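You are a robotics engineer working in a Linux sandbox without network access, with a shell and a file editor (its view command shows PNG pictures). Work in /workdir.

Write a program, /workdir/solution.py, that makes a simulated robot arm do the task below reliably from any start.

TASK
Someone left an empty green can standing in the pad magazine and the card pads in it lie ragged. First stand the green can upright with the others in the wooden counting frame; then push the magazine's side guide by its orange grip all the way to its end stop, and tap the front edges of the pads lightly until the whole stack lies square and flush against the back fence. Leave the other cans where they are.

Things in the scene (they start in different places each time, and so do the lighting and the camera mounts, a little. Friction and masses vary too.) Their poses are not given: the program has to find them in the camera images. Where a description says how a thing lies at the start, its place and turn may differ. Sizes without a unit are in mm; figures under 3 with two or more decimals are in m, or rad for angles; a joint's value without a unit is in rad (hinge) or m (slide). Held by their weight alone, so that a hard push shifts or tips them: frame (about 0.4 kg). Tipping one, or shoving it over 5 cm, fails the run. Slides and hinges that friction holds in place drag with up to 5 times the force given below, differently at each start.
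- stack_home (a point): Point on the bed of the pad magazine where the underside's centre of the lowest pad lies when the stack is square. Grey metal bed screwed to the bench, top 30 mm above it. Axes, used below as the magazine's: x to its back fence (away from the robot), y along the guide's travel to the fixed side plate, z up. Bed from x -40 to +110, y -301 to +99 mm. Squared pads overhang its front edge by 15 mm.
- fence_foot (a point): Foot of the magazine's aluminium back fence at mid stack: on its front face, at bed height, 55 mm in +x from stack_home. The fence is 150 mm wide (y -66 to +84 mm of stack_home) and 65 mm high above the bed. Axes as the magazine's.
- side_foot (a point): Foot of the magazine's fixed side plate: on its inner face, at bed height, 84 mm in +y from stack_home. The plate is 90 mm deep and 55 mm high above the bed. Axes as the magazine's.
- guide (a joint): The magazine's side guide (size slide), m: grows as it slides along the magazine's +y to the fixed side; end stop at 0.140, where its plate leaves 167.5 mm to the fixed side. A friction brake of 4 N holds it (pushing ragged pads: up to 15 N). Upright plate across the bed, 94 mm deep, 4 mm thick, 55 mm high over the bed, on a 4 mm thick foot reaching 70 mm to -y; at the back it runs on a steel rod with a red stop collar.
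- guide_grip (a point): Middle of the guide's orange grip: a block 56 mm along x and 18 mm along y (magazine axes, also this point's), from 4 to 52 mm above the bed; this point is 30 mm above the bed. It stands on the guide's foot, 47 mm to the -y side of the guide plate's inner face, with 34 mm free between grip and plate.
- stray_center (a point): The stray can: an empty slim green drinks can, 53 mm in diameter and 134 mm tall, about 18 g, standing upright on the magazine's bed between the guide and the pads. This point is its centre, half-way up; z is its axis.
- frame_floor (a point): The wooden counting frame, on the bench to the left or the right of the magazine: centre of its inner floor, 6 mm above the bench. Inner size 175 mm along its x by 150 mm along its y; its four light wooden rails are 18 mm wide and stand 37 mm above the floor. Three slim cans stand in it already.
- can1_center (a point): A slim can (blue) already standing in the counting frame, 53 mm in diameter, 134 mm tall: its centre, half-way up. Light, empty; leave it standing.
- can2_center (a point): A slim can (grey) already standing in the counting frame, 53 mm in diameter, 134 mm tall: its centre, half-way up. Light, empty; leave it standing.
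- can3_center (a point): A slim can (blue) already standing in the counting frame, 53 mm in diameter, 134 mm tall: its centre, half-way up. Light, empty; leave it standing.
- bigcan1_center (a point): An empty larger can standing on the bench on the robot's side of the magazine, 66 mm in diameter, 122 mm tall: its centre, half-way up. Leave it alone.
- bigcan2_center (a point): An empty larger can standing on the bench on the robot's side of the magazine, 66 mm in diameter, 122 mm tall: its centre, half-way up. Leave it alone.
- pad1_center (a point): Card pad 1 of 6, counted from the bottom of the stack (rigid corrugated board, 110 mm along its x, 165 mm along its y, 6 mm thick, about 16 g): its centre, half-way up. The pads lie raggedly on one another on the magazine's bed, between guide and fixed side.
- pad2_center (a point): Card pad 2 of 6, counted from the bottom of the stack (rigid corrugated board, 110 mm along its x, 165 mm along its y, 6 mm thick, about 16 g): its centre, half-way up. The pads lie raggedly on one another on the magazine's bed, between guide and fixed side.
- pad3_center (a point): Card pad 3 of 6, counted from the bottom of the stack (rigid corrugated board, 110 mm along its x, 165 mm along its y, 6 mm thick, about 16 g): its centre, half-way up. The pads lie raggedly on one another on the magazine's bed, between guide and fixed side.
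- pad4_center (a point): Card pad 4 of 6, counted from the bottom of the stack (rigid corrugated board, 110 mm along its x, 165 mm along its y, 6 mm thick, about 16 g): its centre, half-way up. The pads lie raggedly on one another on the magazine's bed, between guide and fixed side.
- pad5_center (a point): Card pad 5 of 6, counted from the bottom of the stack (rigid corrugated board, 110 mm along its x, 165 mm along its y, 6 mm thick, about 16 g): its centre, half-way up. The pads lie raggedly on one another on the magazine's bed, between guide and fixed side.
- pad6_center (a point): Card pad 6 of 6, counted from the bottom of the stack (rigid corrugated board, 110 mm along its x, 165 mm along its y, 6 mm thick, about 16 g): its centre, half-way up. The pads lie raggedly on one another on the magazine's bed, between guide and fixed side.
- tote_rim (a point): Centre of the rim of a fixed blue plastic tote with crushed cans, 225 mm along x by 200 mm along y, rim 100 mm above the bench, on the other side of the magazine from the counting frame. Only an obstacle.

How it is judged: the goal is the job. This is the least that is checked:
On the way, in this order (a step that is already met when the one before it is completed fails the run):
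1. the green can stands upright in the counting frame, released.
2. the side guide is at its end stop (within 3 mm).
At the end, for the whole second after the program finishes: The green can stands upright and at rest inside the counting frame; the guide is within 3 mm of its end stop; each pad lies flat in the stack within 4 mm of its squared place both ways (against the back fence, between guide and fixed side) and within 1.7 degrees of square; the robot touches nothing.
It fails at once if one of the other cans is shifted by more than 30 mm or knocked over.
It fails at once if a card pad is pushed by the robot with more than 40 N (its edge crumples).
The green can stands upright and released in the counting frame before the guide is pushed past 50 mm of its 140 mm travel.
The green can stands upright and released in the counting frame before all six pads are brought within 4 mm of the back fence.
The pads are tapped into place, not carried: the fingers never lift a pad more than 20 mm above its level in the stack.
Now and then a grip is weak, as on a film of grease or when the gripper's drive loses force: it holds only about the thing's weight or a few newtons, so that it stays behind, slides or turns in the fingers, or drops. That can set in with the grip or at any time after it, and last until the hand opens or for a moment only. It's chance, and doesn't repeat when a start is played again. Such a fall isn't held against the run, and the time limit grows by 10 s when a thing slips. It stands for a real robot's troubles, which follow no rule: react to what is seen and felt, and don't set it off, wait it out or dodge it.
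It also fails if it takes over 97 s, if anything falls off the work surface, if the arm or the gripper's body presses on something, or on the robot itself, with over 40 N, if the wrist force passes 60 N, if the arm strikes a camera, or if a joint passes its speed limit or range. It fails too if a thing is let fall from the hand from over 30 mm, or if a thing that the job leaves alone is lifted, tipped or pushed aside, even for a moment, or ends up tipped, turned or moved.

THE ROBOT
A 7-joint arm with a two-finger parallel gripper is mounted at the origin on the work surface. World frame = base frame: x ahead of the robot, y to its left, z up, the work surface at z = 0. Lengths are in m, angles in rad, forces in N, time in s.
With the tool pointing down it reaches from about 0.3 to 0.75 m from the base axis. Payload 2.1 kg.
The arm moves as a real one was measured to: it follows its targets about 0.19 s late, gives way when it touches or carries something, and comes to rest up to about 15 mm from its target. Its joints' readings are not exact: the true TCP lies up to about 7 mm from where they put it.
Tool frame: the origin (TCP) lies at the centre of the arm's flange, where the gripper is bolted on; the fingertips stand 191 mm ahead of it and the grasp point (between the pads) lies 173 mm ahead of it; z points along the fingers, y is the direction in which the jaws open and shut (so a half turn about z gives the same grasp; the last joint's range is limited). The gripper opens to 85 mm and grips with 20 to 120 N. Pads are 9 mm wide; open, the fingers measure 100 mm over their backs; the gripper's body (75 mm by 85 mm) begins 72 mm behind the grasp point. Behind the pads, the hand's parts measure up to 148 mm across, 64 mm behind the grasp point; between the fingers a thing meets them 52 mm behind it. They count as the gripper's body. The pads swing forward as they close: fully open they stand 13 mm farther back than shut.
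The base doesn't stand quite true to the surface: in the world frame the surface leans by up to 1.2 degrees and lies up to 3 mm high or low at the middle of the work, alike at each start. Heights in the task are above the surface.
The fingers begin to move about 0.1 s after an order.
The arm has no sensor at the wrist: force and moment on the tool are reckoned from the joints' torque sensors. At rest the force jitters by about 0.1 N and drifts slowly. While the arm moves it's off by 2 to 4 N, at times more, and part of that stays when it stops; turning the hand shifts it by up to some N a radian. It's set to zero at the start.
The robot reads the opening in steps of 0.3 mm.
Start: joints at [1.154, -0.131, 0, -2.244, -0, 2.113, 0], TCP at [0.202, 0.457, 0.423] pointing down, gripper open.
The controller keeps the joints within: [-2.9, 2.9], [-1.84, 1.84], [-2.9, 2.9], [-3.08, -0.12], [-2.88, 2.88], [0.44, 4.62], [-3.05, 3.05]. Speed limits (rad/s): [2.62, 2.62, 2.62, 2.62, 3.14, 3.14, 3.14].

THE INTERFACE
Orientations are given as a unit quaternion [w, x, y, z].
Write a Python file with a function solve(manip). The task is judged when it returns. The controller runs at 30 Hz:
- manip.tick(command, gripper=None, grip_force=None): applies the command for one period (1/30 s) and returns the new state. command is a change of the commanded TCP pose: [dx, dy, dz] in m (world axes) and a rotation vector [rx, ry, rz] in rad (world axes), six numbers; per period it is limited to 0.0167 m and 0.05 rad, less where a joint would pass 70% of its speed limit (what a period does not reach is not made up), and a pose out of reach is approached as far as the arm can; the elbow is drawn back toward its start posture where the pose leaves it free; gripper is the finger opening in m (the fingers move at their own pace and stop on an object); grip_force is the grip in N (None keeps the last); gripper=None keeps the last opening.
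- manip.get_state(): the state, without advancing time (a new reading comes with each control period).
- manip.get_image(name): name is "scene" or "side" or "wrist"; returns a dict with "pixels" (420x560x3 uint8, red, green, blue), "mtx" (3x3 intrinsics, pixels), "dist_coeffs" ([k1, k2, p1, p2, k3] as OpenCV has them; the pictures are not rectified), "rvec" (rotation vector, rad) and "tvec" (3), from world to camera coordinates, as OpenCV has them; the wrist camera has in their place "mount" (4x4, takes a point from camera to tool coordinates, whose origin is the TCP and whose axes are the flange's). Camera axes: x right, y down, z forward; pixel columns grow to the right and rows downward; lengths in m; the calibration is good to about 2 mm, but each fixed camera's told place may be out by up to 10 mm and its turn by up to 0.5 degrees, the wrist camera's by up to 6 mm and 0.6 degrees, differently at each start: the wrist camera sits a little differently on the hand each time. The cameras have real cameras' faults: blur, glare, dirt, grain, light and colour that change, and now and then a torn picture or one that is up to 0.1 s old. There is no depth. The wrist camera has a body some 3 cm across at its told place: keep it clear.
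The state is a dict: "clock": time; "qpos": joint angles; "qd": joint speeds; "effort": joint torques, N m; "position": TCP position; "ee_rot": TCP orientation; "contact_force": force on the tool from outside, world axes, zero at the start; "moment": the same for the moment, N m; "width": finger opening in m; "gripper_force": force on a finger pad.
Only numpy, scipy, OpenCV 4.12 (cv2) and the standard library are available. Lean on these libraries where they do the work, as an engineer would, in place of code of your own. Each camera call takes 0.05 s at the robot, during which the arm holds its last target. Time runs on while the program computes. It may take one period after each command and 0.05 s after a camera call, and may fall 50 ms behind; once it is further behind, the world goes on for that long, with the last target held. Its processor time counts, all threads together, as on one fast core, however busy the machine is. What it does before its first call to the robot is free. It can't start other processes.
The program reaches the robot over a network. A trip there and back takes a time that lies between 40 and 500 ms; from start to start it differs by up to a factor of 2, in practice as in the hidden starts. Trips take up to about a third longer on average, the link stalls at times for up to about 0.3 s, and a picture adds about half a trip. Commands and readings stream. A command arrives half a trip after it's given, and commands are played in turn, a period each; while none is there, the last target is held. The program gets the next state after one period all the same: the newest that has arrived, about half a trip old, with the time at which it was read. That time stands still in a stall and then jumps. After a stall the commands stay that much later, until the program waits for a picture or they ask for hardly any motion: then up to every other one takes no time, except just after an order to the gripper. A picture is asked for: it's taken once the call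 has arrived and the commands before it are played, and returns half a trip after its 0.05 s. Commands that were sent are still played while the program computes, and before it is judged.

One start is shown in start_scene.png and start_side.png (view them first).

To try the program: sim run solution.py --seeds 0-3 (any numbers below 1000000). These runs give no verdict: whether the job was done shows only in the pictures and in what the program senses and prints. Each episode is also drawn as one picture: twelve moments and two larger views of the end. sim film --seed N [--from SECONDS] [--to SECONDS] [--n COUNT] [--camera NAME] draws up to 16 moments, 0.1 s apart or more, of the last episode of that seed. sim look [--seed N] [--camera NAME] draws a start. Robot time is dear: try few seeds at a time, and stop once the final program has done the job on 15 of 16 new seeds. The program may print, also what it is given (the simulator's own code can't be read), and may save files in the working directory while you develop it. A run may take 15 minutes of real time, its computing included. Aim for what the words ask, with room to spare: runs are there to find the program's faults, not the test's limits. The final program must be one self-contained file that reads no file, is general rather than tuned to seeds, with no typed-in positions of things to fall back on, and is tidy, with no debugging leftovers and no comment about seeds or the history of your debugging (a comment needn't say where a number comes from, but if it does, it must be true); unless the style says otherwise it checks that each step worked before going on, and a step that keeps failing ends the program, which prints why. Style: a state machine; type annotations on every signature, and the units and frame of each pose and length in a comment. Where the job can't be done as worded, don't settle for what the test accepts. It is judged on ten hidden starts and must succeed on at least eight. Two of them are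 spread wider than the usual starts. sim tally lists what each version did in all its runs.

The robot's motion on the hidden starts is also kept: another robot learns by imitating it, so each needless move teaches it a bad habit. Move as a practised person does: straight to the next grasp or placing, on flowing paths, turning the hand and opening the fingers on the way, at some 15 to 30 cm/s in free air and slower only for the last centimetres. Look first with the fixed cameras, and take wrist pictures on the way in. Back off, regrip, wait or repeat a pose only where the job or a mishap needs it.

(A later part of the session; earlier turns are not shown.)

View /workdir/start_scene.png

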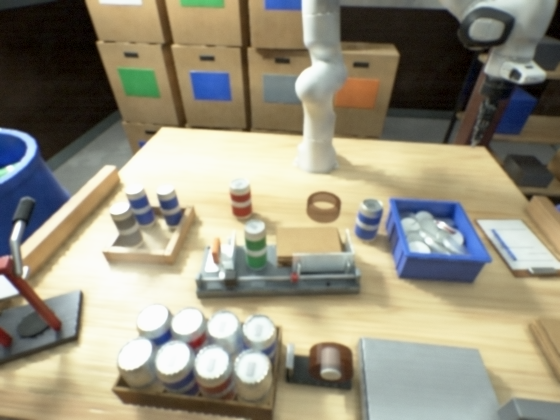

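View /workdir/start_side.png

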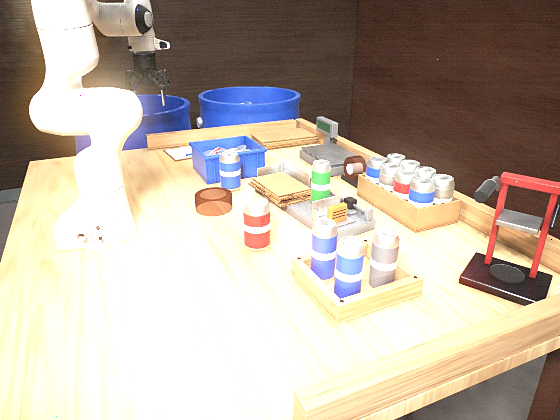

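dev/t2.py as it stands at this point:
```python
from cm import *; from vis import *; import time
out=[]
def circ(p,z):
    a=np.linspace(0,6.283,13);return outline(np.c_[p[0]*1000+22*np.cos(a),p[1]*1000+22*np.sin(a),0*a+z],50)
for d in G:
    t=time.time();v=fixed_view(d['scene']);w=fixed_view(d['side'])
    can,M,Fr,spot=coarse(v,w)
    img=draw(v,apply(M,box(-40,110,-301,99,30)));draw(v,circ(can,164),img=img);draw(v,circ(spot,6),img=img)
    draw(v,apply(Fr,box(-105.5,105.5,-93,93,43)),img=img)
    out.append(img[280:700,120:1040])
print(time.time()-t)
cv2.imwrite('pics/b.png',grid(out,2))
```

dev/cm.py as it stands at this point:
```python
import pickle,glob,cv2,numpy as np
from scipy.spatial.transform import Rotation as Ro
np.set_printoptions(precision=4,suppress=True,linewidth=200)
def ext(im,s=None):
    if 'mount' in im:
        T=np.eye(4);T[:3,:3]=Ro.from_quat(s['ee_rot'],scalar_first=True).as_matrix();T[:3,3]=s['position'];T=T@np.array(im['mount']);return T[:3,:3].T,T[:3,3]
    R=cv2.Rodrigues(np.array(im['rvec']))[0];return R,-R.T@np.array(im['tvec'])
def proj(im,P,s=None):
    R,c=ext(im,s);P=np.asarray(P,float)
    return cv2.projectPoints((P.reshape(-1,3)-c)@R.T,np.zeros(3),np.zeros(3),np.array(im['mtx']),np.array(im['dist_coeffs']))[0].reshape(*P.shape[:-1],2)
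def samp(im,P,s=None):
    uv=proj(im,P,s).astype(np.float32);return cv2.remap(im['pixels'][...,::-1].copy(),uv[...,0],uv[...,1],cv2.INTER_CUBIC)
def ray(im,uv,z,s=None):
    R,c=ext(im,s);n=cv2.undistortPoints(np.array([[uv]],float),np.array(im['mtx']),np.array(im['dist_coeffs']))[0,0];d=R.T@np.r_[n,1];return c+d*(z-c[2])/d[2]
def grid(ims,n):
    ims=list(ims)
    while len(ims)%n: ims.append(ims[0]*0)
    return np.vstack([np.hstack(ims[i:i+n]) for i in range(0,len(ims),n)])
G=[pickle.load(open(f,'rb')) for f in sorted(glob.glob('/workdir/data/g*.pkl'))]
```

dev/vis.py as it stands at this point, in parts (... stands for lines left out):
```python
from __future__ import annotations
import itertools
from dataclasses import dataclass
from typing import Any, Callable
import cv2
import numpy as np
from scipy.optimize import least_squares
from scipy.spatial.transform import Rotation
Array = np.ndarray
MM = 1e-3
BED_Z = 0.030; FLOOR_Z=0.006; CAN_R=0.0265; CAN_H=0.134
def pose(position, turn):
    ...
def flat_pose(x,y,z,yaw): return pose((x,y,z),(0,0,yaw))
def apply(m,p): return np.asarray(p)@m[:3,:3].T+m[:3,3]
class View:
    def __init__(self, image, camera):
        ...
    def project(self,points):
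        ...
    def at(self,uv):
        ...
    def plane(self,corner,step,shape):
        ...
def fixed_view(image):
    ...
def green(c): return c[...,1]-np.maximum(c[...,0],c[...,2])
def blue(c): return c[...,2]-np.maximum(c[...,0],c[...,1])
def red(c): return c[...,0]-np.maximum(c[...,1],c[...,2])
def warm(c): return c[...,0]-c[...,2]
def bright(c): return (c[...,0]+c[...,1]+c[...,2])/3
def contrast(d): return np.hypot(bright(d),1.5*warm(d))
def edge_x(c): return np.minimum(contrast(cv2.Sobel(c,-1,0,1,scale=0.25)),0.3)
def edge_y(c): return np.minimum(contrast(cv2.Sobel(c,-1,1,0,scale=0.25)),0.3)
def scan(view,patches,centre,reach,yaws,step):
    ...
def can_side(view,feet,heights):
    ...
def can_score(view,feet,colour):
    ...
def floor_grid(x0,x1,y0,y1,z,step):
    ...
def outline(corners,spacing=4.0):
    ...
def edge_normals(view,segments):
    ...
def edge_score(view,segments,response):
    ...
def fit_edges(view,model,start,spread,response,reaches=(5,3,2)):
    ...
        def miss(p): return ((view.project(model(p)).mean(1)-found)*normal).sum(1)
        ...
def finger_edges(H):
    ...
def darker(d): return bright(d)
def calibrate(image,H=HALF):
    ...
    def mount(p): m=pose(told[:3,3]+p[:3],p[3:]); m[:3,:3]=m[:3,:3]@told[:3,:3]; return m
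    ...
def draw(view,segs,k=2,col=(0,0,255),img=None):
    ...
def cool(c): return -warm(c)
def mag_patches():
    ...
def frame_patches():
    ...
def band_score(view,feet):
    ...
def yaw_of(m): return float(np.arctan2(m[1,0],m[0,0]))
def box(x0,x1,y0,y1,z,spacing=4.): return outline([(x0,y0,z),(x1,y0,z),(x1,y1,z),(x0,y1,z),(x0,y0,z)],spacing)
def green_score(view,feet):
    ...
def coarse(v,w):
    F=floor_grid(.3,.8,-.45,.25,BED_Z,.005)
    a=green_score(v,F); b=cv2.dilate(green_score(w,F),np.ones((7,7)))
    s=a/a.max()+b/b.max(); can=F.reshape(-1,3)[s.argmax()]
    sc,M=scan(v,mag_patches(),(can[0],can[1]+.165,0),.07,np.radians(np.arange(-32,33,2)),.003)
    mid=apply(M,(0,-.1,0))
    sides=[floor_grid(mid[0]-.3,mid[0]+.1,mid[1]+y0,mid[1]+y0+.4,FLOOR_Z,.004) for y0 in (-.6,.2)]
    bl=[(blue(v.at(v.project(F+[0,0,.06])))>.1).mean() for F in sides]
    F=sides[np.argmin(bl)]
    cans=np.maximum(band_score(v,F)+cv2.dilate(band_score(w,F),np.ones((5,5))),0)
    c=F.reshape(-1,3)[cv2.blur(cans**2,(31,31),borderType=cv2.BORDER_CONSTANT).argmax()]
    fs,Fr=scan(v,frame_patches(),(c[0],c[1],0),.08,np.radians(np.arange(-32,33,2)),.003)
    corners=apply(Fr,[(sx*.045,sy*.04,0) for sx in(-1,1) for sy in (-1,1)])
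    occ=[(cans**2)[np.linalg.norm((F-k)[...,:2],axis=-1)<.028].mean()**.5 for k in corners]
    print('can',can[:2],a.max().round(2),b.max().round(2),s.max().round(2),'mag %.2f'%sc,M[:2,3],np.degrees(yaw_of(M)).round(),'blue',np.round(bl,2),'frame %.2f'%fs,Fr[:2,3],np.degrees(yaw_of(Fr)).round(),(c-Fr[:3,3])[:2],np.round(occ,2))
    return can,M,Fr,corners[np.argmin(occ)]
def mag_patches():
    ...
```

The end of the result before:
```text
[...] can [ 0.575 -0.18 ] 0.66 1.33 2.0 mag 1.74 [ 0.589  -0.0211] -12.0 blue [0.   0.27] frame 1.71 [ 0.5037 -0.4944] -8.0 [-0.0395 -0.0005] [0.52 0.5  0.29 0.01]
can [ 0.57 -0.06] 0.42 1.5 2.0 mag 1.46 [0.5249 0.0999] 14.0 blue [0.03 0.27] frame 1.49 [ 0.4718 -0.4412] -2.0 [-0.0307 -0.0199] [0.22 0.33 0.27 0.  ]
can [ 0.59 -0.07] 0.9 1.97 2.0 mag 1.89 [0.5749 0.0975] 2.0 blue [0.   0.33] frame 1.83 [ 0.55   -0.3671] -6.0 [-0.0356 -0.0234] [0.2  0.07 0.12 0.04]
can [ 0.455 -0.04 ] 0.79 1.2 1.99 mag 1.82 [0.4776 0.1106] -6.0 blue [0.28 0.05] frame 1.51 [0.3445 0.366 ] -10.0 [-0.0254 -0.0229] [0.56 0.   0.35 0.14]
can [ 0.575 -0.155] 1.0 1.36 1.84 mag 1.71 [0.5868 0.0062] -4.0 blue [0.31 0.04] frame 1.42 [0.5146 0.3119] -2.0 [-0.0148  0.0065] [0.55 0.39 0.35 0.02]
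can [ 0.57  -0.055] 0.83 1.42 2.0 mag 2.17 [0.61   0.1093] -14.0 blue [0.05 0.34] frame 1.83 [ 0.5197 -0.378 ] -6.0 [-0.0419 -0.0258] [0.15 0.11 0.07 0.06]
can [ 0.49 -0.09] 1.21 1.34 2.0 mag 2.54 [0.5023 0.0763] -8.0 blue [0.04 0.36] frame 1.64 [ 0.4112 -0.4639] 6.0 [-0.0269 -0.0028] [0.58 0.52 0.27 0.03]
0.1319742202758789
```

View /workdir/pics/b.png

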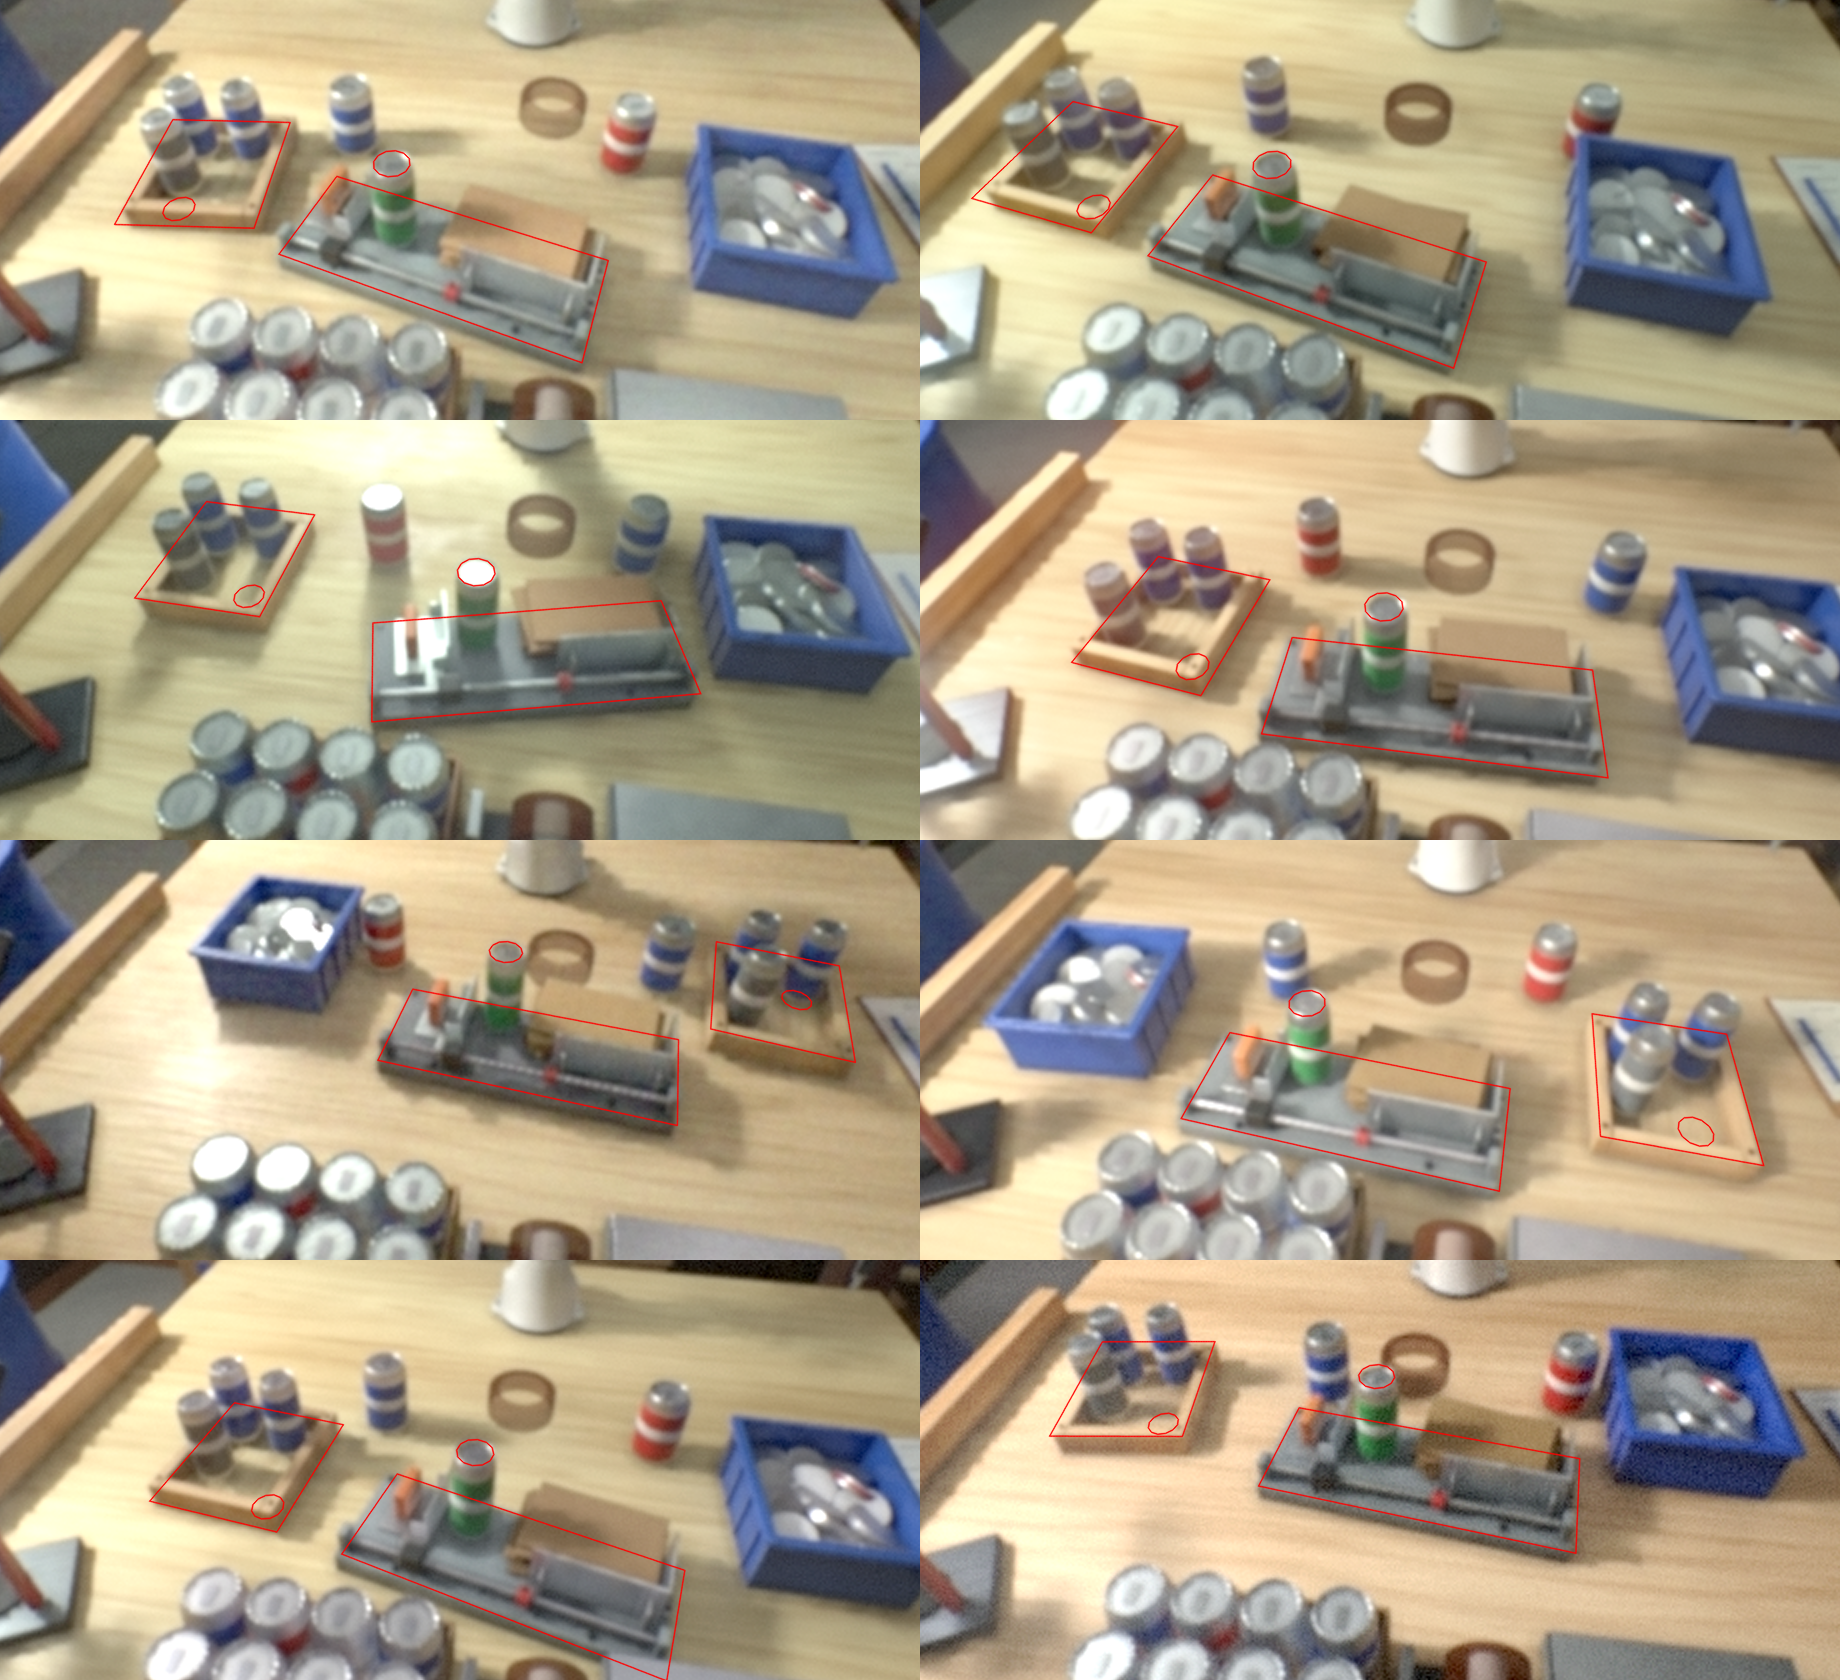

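```bash
cd /workdir; python3 - <<'E'
s=open('dev/vis.py').read()
s=s.replace("fs,Fr=scan(v,frame_patches(),","fs,Fr=scan(v,frame_patches(v,c),")
s=s.replace("occ=[(cans**2)[np.linalg.norm((F-k)[...,:2],axis=-1)<.028].mean()**.5 for k in corners]",
"occ=[-warm(v.at(v.project(k+np.mgrid[-.008:.009:.008,-.012:.013:.006,.035:.056:.01].reshape(3,-1).T))).mean() for k in corners]")
s+='''
def frame_patches(view,centre):
    P=[]; eye=view.camera[:3,3]-centre
    for s in (-1,1):
        for d in (87.5,105.5): P.append((edge_x,1,43,s*d,s*d,-75,75))
        for d in (75,93): P.append((edge_y,1,43,-87,87,s*d,s*d))
        P.append((warm,0.15,43,s*96.5-4,s*96.5+4,-90,90));P.append((warm,0.15,43,-100,100,s*84-4,s*84+4))
        P.append((edge_x,-0.7,43,s*96.5,s*96.5,-75,75));P.append((edge_y,-0.7,43,-87,87,s*84,s*84))
        if s*eye[0]>.15: P+=[(edge_x,1.5,0,s*105.5,s*105.5,-90,90),(edge_x,-1,21,s*105.5,s*105.5,-90,90)]
        if s*eye[1]>.15: P+=[(edge_y,1.5,0,-100,100,s*93,s*93),(edge_y,1,6,-20,80,-s*75,-s*75)]
    return P
'''
open('dev/vis.py','w').write(s)
E
python3 dev/t2.py
```

View /workdir/pics/b.png

```text
can [ 0.57 -0.16] 0.86 1.48 2.0 mag 2.15 [0.5904 0.0123] -14.0 blue [0.04 0.31] frame 2.03 [ 0.4785 -0.4543] 4.0 [-0.0203 -0.0104] [ 0.16  0.04 -0.22 -0.34]
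can [ 0.575 -0.18 ] 0.66 1.33 2.0 mag 1.74 [ 0.589  -0.0211] -12.0 blue [0.   0.27] frame 2.07 [ 0.4859 -0.4918] -8.0 [-0.0216 -0.003 ] [-0.01 -0.11 -0.41 -0.39]
can [ 0.57 -0.06] 0.42 1.5 2.0 mag 1.46 [0.5249 0.0999] 14.0 blue [0.03 0.27] frame 1.77 [ 0.4688 -0.441 ] -2.0 [-0.0277 -0.02  ] [ 0.17  0.05 -0.18 -0.29]
can [ 0.59 -0.07] 0.9 1.97 2.0 mag 1.89 [0.5749 0.0975] 2.0 blue [0.   0.33] frame 2.12 [ 0.527  -0.3858] -6.0 [-0.0126 -0.0047] [-0.18 -0.17 -0.44 -0.41]
can [ 0.455 -0.04 ] 0.79 1.2 1.99 mag 1.82 [0.4776 0.1106] -6.0 blue [0.28 0.05] frame 1.58 [0.3467 0.3665] -8.0 [-0.0275 -0.0234] [-0.15  0.36 -0.29 -0.49]
can [ 0.575 -0.155] 1.0 1.36 1.84 mag 1.71 [0.5868 0.0062] -4.0 blue [0.31 0.04] frame 1.52 [0.5146 0.3119] -2.0 [-0.0148  0.0065] [-0.07  0.13 -0.23 -0.46]
can [ 0.57  -0.055] 0.83 1.42 2.0 mag 2.17 [0.61   0.1093] -14.0 blue [0.05 0.34] frame 2.10 [ 0.4937 -0.3963] -6.0 [-0.0159 -0.0074] [ 0.22  0.05 -0.42 -0.41]
can [ 0.49 -0.09] 1.21 1.34 2.0 mag 2.54 [0.5023 0.0763] -8.0 blue [0.04 0.36] frame 1.87 [ 0.4112 -0.4639] 6.0 [-0.0269 -0.0028] [ 0.09  0.14 -0.15 -0.38]
0.15040159225463867
```

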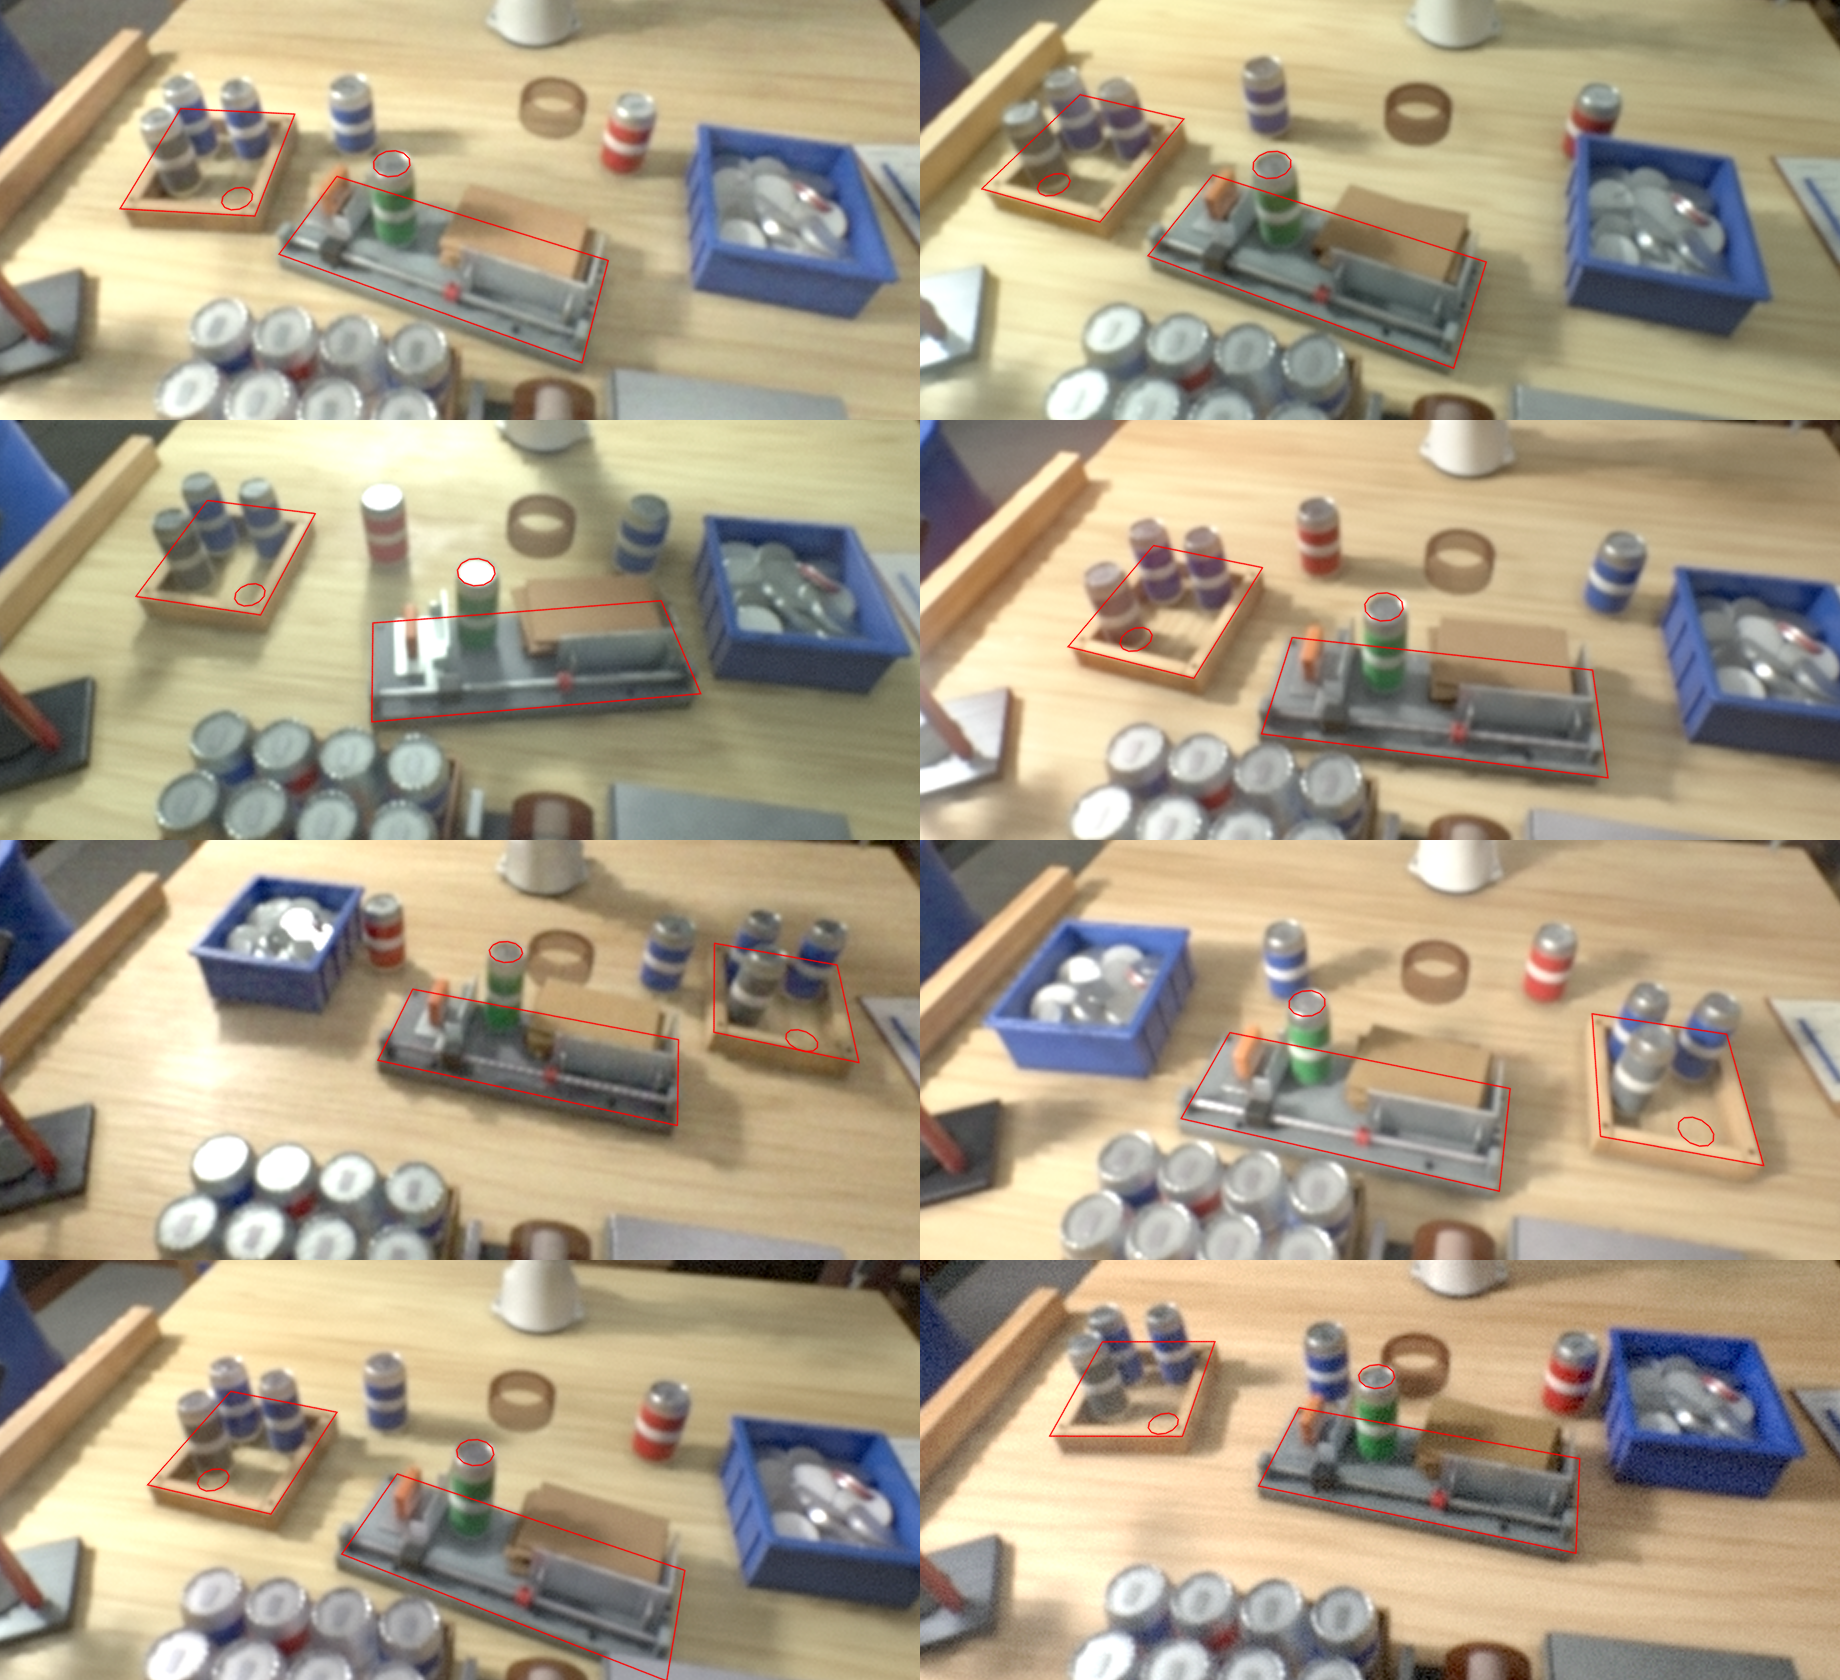

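```bash
cd /workdir; cat > dev/t4.py <<'E'
from cm import *; from vis import *; import time
log,pics=pickle.load(open('data/e0.pkl','rb'))
m=calibrate(pics[2][2])[0]
def tool(s): return pose(s['position'],Rotation.from_quat(s['ee_rot'],scalar_first=True).as_rotvec())
can,M,Fr,spot=coarse(fixed_view(pics[0][2]),fixed_view(pics[1][2]))
v=View(pics[3][2],tool(pics[3][3])@m)
sc,M=scan(v,mag_patches()[:4]+mag_patches()[5:],M[:3,3],.03,yaw_of(M)+np.radians(np.arange(-6,6.1,1)),.002);print(sc,M[:3,3],np.degrees(yaw_of(M)))
E=np.concatenate([outline([(-40,-120,30),(-40,-215,30)]),outline([(-40,-301,30),(75,-301,30)]),outline([(110,-290,30),(110,-60,30)])])
f=lambda p:M@pose(p[:3],p[3:])
x,q=fit_edges(v,lambda p:apply(f(p),E),np.zeros(6),[.01,.01,.006,.005,.005,.05],contrast);print(x,q);M=f(x)
img=draw(v,apply(M,E),3)
for B in (box(-25,31,-279.5,-261.5,82),box(-40,54,-227.5,-223.5,85),box(55,59,-66,84,95),box(82,94,-73,-62,60),box(-35,55,84,88,85)): draw(v,apply(M,B),3,img=img)
F=floor_grid(can[0]-.03,can[0]+.03,can[1]-.03,can[1]+.03,M[2,3]+BED_Z,.002);s=green_score(v,F);c=F.reshape(-1,3)[s.argmax()];print(c,s.max())
a=np.linspace(0,2*np.pi,49)
def ring(r,z): p=np.c_[r*np.cos(a),r*np.sin(a),0*a+z];return np.stack([p[:-1],p[1:]],1)
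x,q=fit_edges(v,lambda p:c+ring(p[2],.134)+[p[0],p[1],0],[0,0,.022],[.01,.01,.003],contrast,(8,4,2));print(x,q);c[:2]+=x[:2]
for r,z in ((x[2],.134),(CAN_R,.111),(CAN_R,.076),(CAN_R,.059),(CAN_R,.013)): draw(v,c+ring(r,z)[::2],3,img=img)
v=View(pics[4][2],tool(pics[4][3])@m)
sc,Fr=scan(v,frame_patches(v,Fr[:3,3]),Fr[:3,3],.03,yaw_of(Fr)+np.radians(np.arange(-6,6.1,1)),.002);print(sc,Fr[:3,3],np.degrees(yaw_of(Fr)))
E=np.concatenate([box(-105.5,105.5,-93,93,43),box(-87.5,87.5,-75,75,43)]);f=lambda p:Fr@pose(p[:3],p[3:])
x,q=fit_edges(v,lambda p:apply(f(p),E),np.zeros(6),[.01,.01,.006,.005,.005,.05],contrast);print(x,q)
im2=draw(v,apply(f(x),E),3)
cv2.imwrite('pics/a.png',np.vstack([img[200:1050],im2[400:1150]]))
E
python3 dev/t4.py
```

View /workdir/pics/a.png

```text
can [ 0.57 -0.16] 0.86 1.48 2.0 mag 2.15 [0.5904 0.0123] -14.0 blue [0.04 0.31] frame 2.03 [ 0.4785 -0.4543] 4.0 [-0.0203 -0.0104] [ 0.16  0.04 -0.22 -0.34]
2.5702994380418063 [0.606  0.0164 0.    ] -15.000000000000002
[0.0011 0.0044 0.0024 0.0011 0.0005 0.003 ] 0.7870370370370371
[ 0.586  -0.156   0.0324] 0.3779211
[-0.0016  0.0005  0.0218] 0.6041666666666666
1.6589491987841127 [ 0.4867 -0.4579  0.    ] 3.0000000000000004
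[ 0.0013 -0.0005 -0.0002 -0.0247 -0.0178 -0.0065] 0.6853932584269663
```

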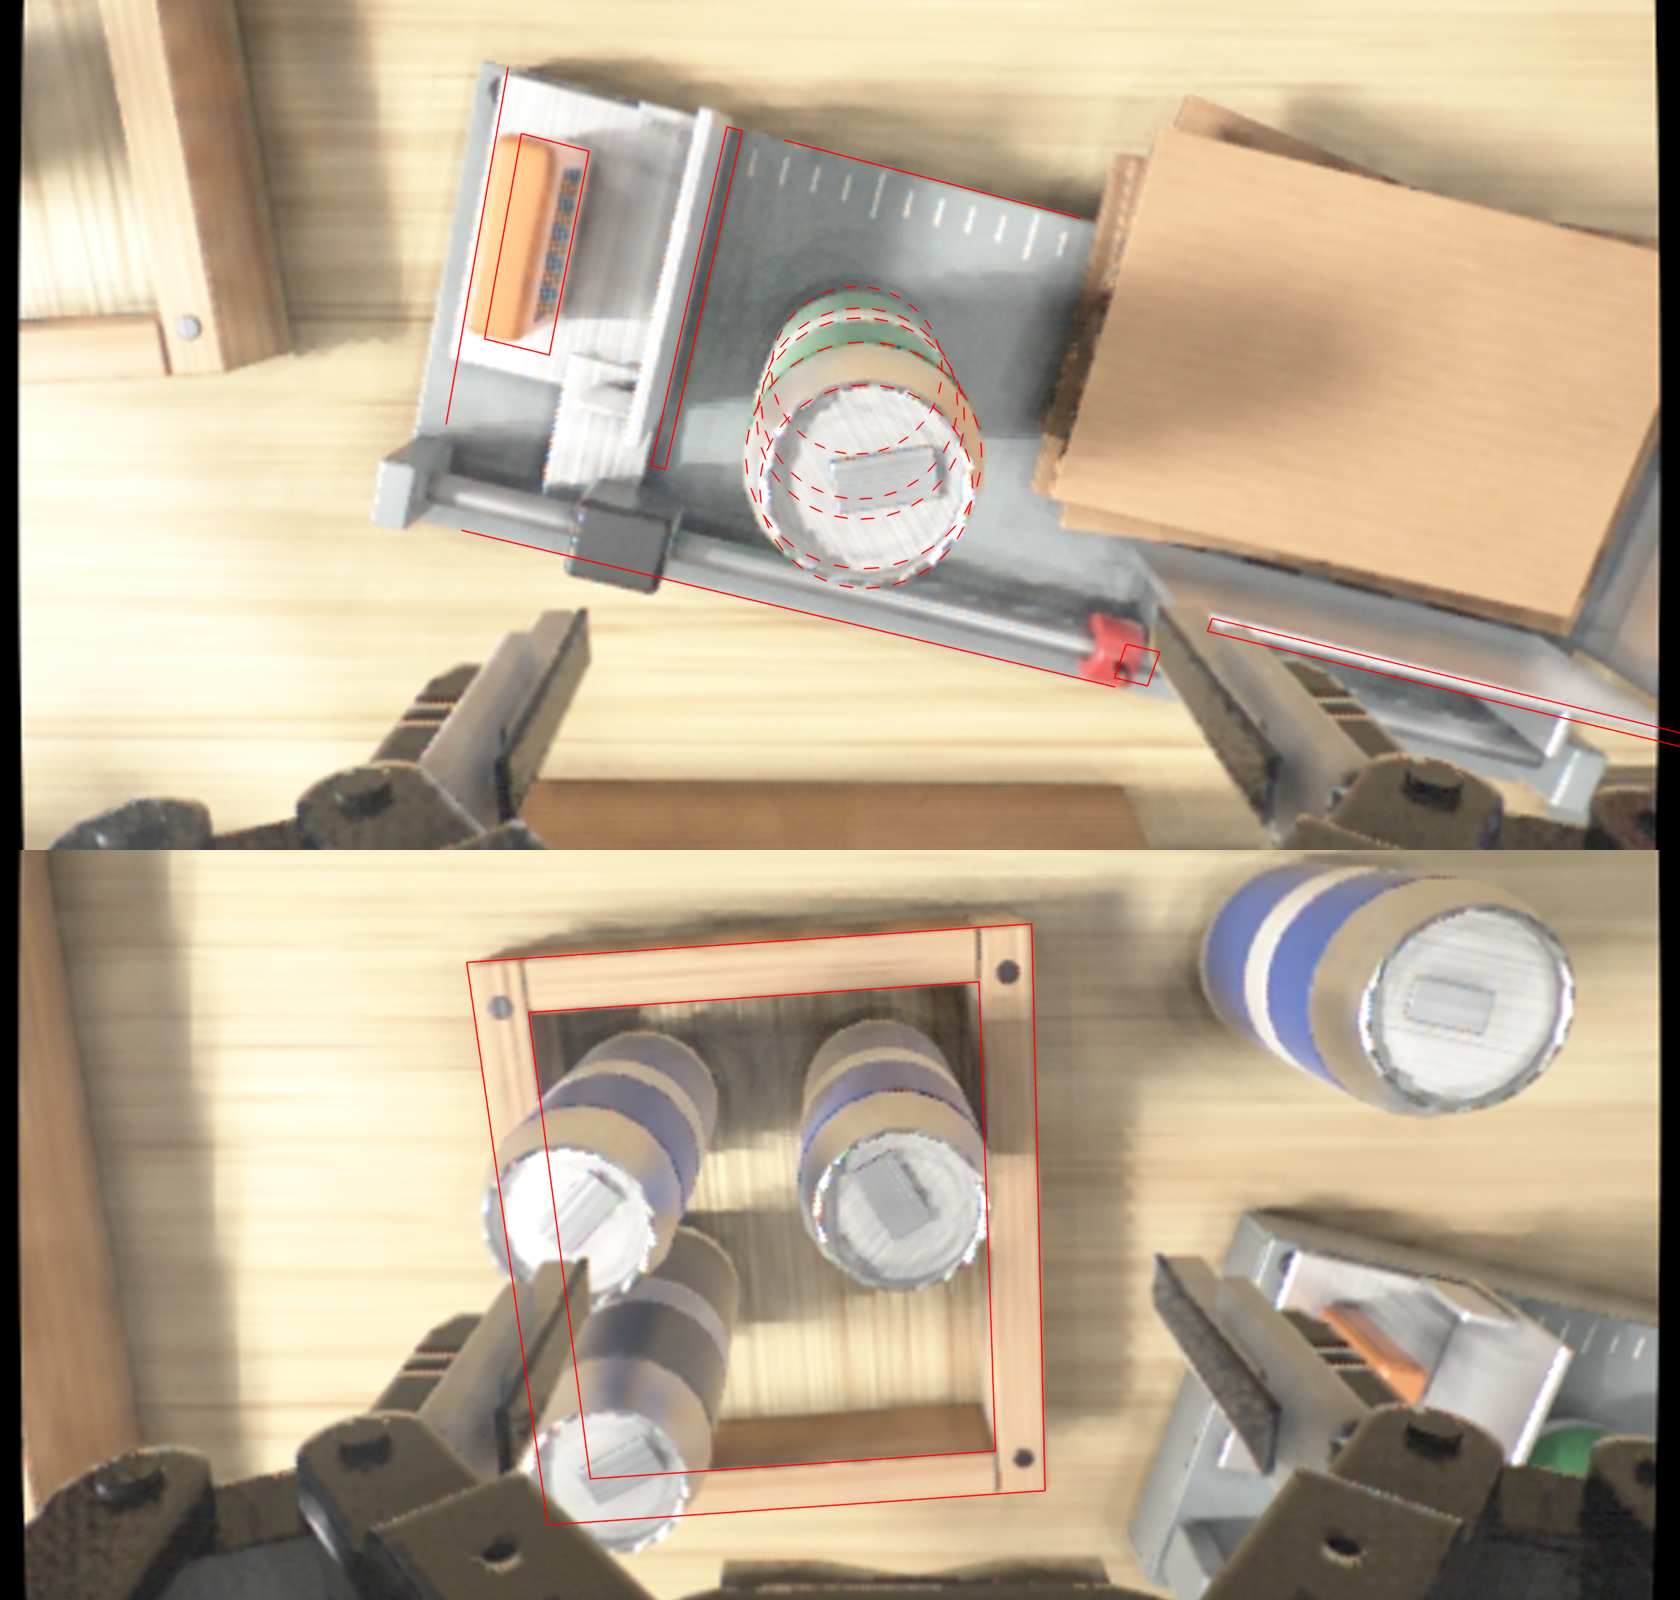

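```bash
cd /workdir; cat > dev/draft.py <<'E'
import sys; sys.path.insert(0,'/workdir/dev')
exec(open('/workdir/dev/vis.py').read())
from collections import deque
import pickle
DT=1/30; TIP=0.178
def down(yaw): return Rotation.from_euler('z',yaw)*Rotation.from_euler('x',np.pi)
class Arm:
    def __init__(s,m):
        s.m=m; s.read(m.get_state()); s.ref=s.tip.copy(); s.ref_turn=s.turn; s.sent=(s.state['position'].copy(),s.turn)
        s.trim=np.zeros(6); s.trail=deque([(s.ref,s.turn)]*18,18); s.log=[]; s.pics=[]; s.tag=''
    def read(s,st):
        s.state=st; s.turn=Rotation.from_quat(st['ee_rot'],scalar_first=True); s.tip=st['position']+s.turn.apply([0,0,TIP]); s.force=st['contact_force']
    def tick(s,p,r,grip=None,gf=None,free=None):
        s.trail.append((p,r)); pts=np.array([t[0] for t in s.trail])
        if np.linalg.norm(pts[-1]-pts[-10])<0.15*9*DT:
            near=np.linalg.norm(pts-s.tip,axis=1).argmin(); e=pts[near]-s.tip
            if free is not None: e-=free*(e@free)
            s.trim[:3]=np.clip(s.trim[:3]+1.8*DT*np.clip(e,-.005,.005),-.02,.02)
        if (r*s.trail[0][1].inv()).magnitude()<.01:
            s.trim[3:]=np.clip(s.trim[3:]+1.8*DT*np.clip((r*s.turn.inv()).as_rotvec(),-.02,.02),-.1,.1)
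        R=Rotation.from_rotvec(s.trim[3:])*r; P=p+s.trim[:3]-R.apply([0,0,TIP])
        s.read(s.m.tick(np.r_[P-s.sent[0],(R*s.sent[1].inv()).as_rotvec()],grip,gf)); s.sent=(P,R); s.ref,s.ref_turn=p,r
        s.log.append((s.tag,s.state,s.tip,p,r.as_quat(),s.trim.copy()))
    def move(s,*legs,grip=None,grip_at=0,gf=None):
        pts=[np.r_[s.ref,0,0,0]]; ts=[0.]; r0=s.ref_turn
        for p,r,v in legs:
            q=np.r_[p,(r*r0.inv()).as_rotvec()]; d=q-pts[-1]
            ts.append(ts[-1]+max(np.linalg.norm(d[:3])/v,np.linalg.norm(d[3:])/1.0,1e-3)); pts.append(q)
        w=np.hanning(15); w/=w.sum(); t=np.arange(-14*DT,ts[-1]+14*DT,DT)
        path=np.stack([np.convolve(np.interp(t,ts,c),w,'valid') for c in np.array(pts).T],1)
        for i,q in enumerate(path[1:]): s.tick(q[:3],Rotation.from_rotvec(q[3:])*r0,grip if i*DT>=ts[grip_at] else None,gf)
    def hold(s,n,grip=None,gf=None,free=None):
        for _ in range(n): s.tick(s.ref,s.ref_turn,grip,gf,free)
    def settle(s,tol=1):
        for i in range(30):
            s.hold(1)
            if np.abs(s.state['qd']).max()<.03 and np.linalg.norm(s.tip-s.ref)<tol: break
    def pic(s,n):
        im=s.m.get_image(n); s.read(s.m.get_state()); s.pics.append((s.tag,n,im,s.state)); return im
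    def look(s):
        im=s.pic('wrist'); return View(im,pose(s.state['position'],s.turn.as_rotvec())@s.mount)
def ring(r,z):
    a=np.linspace(0,2*np.pi,49);p=np.c_[r*np.cos(a),r*np.sin(a),0*a+z];return np.stack([p[:-1],p[1:]],1)
def solve(m):
    a=Arm(m)
    try: job(a)
    finally: pickle.dump((a.log,a.pics),open('/workdir/data/d%d.pkl'%(int(a.pics[0][2]['tvec'][0]*1e5)),'wb'))
def job(a):
    U=np.array([0,0,1.])
    v=fixed_view(a.pic('scene'));w=fixed_view(a.pic('side'));a.mount=calibrate(a.pic('wrist'))[0]
    can,M,Fr,_=coarse(v,w)
    a.tag='hover';a.move((can+U*.19,down(yaw_of(M)),.28));a.settle();v=a.look()
    sc,M=scan(v,mag_patches()[:4]+mag_patches()[5:],M[:3,3],.03,yaw_of(M)+np.radians(np.arange(-6,6.1,1)),.002)
    E=np.concatenate([outline([(-40,-120,30),(-40,-215,30)]),outline([(-40,-301,30),(75,-301,30)]),outline([(110,-290,30),(110,-60,30)])])
    f=lambda p:M@pose(p[:3],p[3:])
    x,q=fit_edges(v,lambda p:apply(f(p),E),np.zeros(6),[.01,.01,.006,.002,.002,.05],warm,(9,4,2));M=f(x);print(x,q,M[:3,3],np.degrees(yaw_of(M)))
    F=floor_grid(can[0]-.035,can[0]+.035,can[1]-.035,can[1]+.035,M[2,3]+BED_Z,.002);c=F.reshape(-1,3)[green_score(v,F).argmax()]
    x,q=fit_edges(v,lambda p:c+ring(.022,.134)+[p[0],p[1],0],[0,0],[.01,.01],contrast,(8,4,2));c[:2]+=x;print(c,q)
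    R=down(yaw_of(M));a.tag='grasp';a.move((c+U*.155,R,.12),(c+U*.09,R,.12));a.settle(.002);a.hold(18,.04,25)
    spot=apply(Fr,(.045,.032,0));Rp=down(yaw_of(Fr)+.8)
    a.tag='carry';a.move((c*[1,1,0]+U*.255,R,.2),(spot+U*.255,Rp,.25));a.settle();v=a.look()
    sc,Fr=scan(v,frame_patches(v,Fr[:3,3]),Fr[:3,3],.03,yaw_of(Fr)+np.radians(np.arange(-6,6.1,1)),.002)
    E=np.concatenate([box(-105.5,105.5,-93,93,43),box(-87.5,87.5,-75,75,43)]);f=lambda p:Fr@pose(p[:3],p[3:])
    x,q=fit_edges(v,lambda p:apply(f(p),E),np.zeros(6),[.01,.01,.006,.002,.002,.05],contrast);Fr=f(x);print(x,q,Fr[:3,3])
    spot=apply(Fr,(.045,.032,.006))
    a.tag='place';a.move((spot+U*.235,Rp,.12),(spot+U*.105,Rp,.15));f0=a.force[2]
    for i in range(35):
        a.tick(a.ref-U*.025*DT,Rp,free=U)
        if a.force[2]-f0>4:break
    a.tag='release';a.hold(12,.075,free=U)
    a.tag='rise';a.move((spot+U*.175,Rp,.15));a.look()
    a.tag='toguide';g=apply(M,(.003,-.299,0));a.move((g+U*.18,R,.28),(g+U*.073,R,.15),grip=0,gf=60);a.settle(.003)
    Y=M[:3,1];a.tag='push';f0=a.force.copy()
    for i in range(300):
        y=apply(np.linalg.inv(M),a.tip)[1]
        a.tick(a.ref+Y*DT*min(.08 if y<-.175 else .02,.01*(i+1)),R,free=Y)
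        if -(a.force-f0)@Y>32:break
    a.hold(10,free=Y)
    a.tag='off';p=a.tip-Y*.008
    a.move((p,R,.1),(p+U*.06,R,.2),(apply(M,(0,-.04,.135)),R,.2),grip=.085,grip_at=2);a.settle();a.look()
    a.tag='front';a.move((apply(M,(-.11,0,.11)),R,.2),(apply(M,(-.11,0,.014)),R,.12));a.settle(.002)
    X=M[:3,0];a.tag='tap';f0=a.force.copy()
    for i in range(200):
        x=apply(np.linalg.inv(M),a.tip)[0]
        a.tick(a.ref+X*DT*min(.05 if x<-.085 else .02,.01*(i+1)),R,free=X)
        if -(a.force-f0)@X>10:break
    a.hold(10,free=X);a.look();a.pic('side')
    a.tag='end';p=a.tip-X*.015
    a.move((p,R,.1),(p+U*.12,R,.2));a.settle();a.look();a.pic('scene')
    a.pics.append(M)
E
sim run dev/draft.py --seeds 0; ls data
```

```text
seed 0: ran (38.54 s, 0.27 s of it while the program computed)
  peaks (forces smoothed over 0.04 s; joint_speed as a share of its limit): {'wrist_N': 37.68, 'joint_speed': 0.45}
  printed:
    can [ 0.57 -0.16] 0.86 1.48 2.0 mag 2.15 [0.59036839 0.01228895] -14.0 blue [0.04 0.31] frame 2.03 [ 0.47849723 -0.45429766] 4.0 [-0.02032104 -0.01044296] [ 0.16  0.04 -0.22 -0.34]
    [ 0.00080145 -0.00376549  0.00228705 -0.00056806 -0.00144181  0.00021778] 0.7777777777777778 [0.60524382 0.01061643 0.00228705] -14.987498550213681
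    [ 0.58376957 -0.15657967  0.03228705] 0.5833333333333334
    [ 0.0009318   0.00075314 -0.00249534 -0.00183147 -0.01729208  0.01172524] 0.5747126436781609 [ 0.48926996 -0.45097616 -0.00249534]
seed 0 drawn, picture: /workdir/pics/film_10_0.png
1 run
d15385.pkl
e0.pkl
g0_516.pkl
g1_6456.pkl
g2_7688.pkl
g3_6984.pkl
g4_5302.pkl
g5_1097.pkl
g6_1250.pkl
g7_3754.pkl
```

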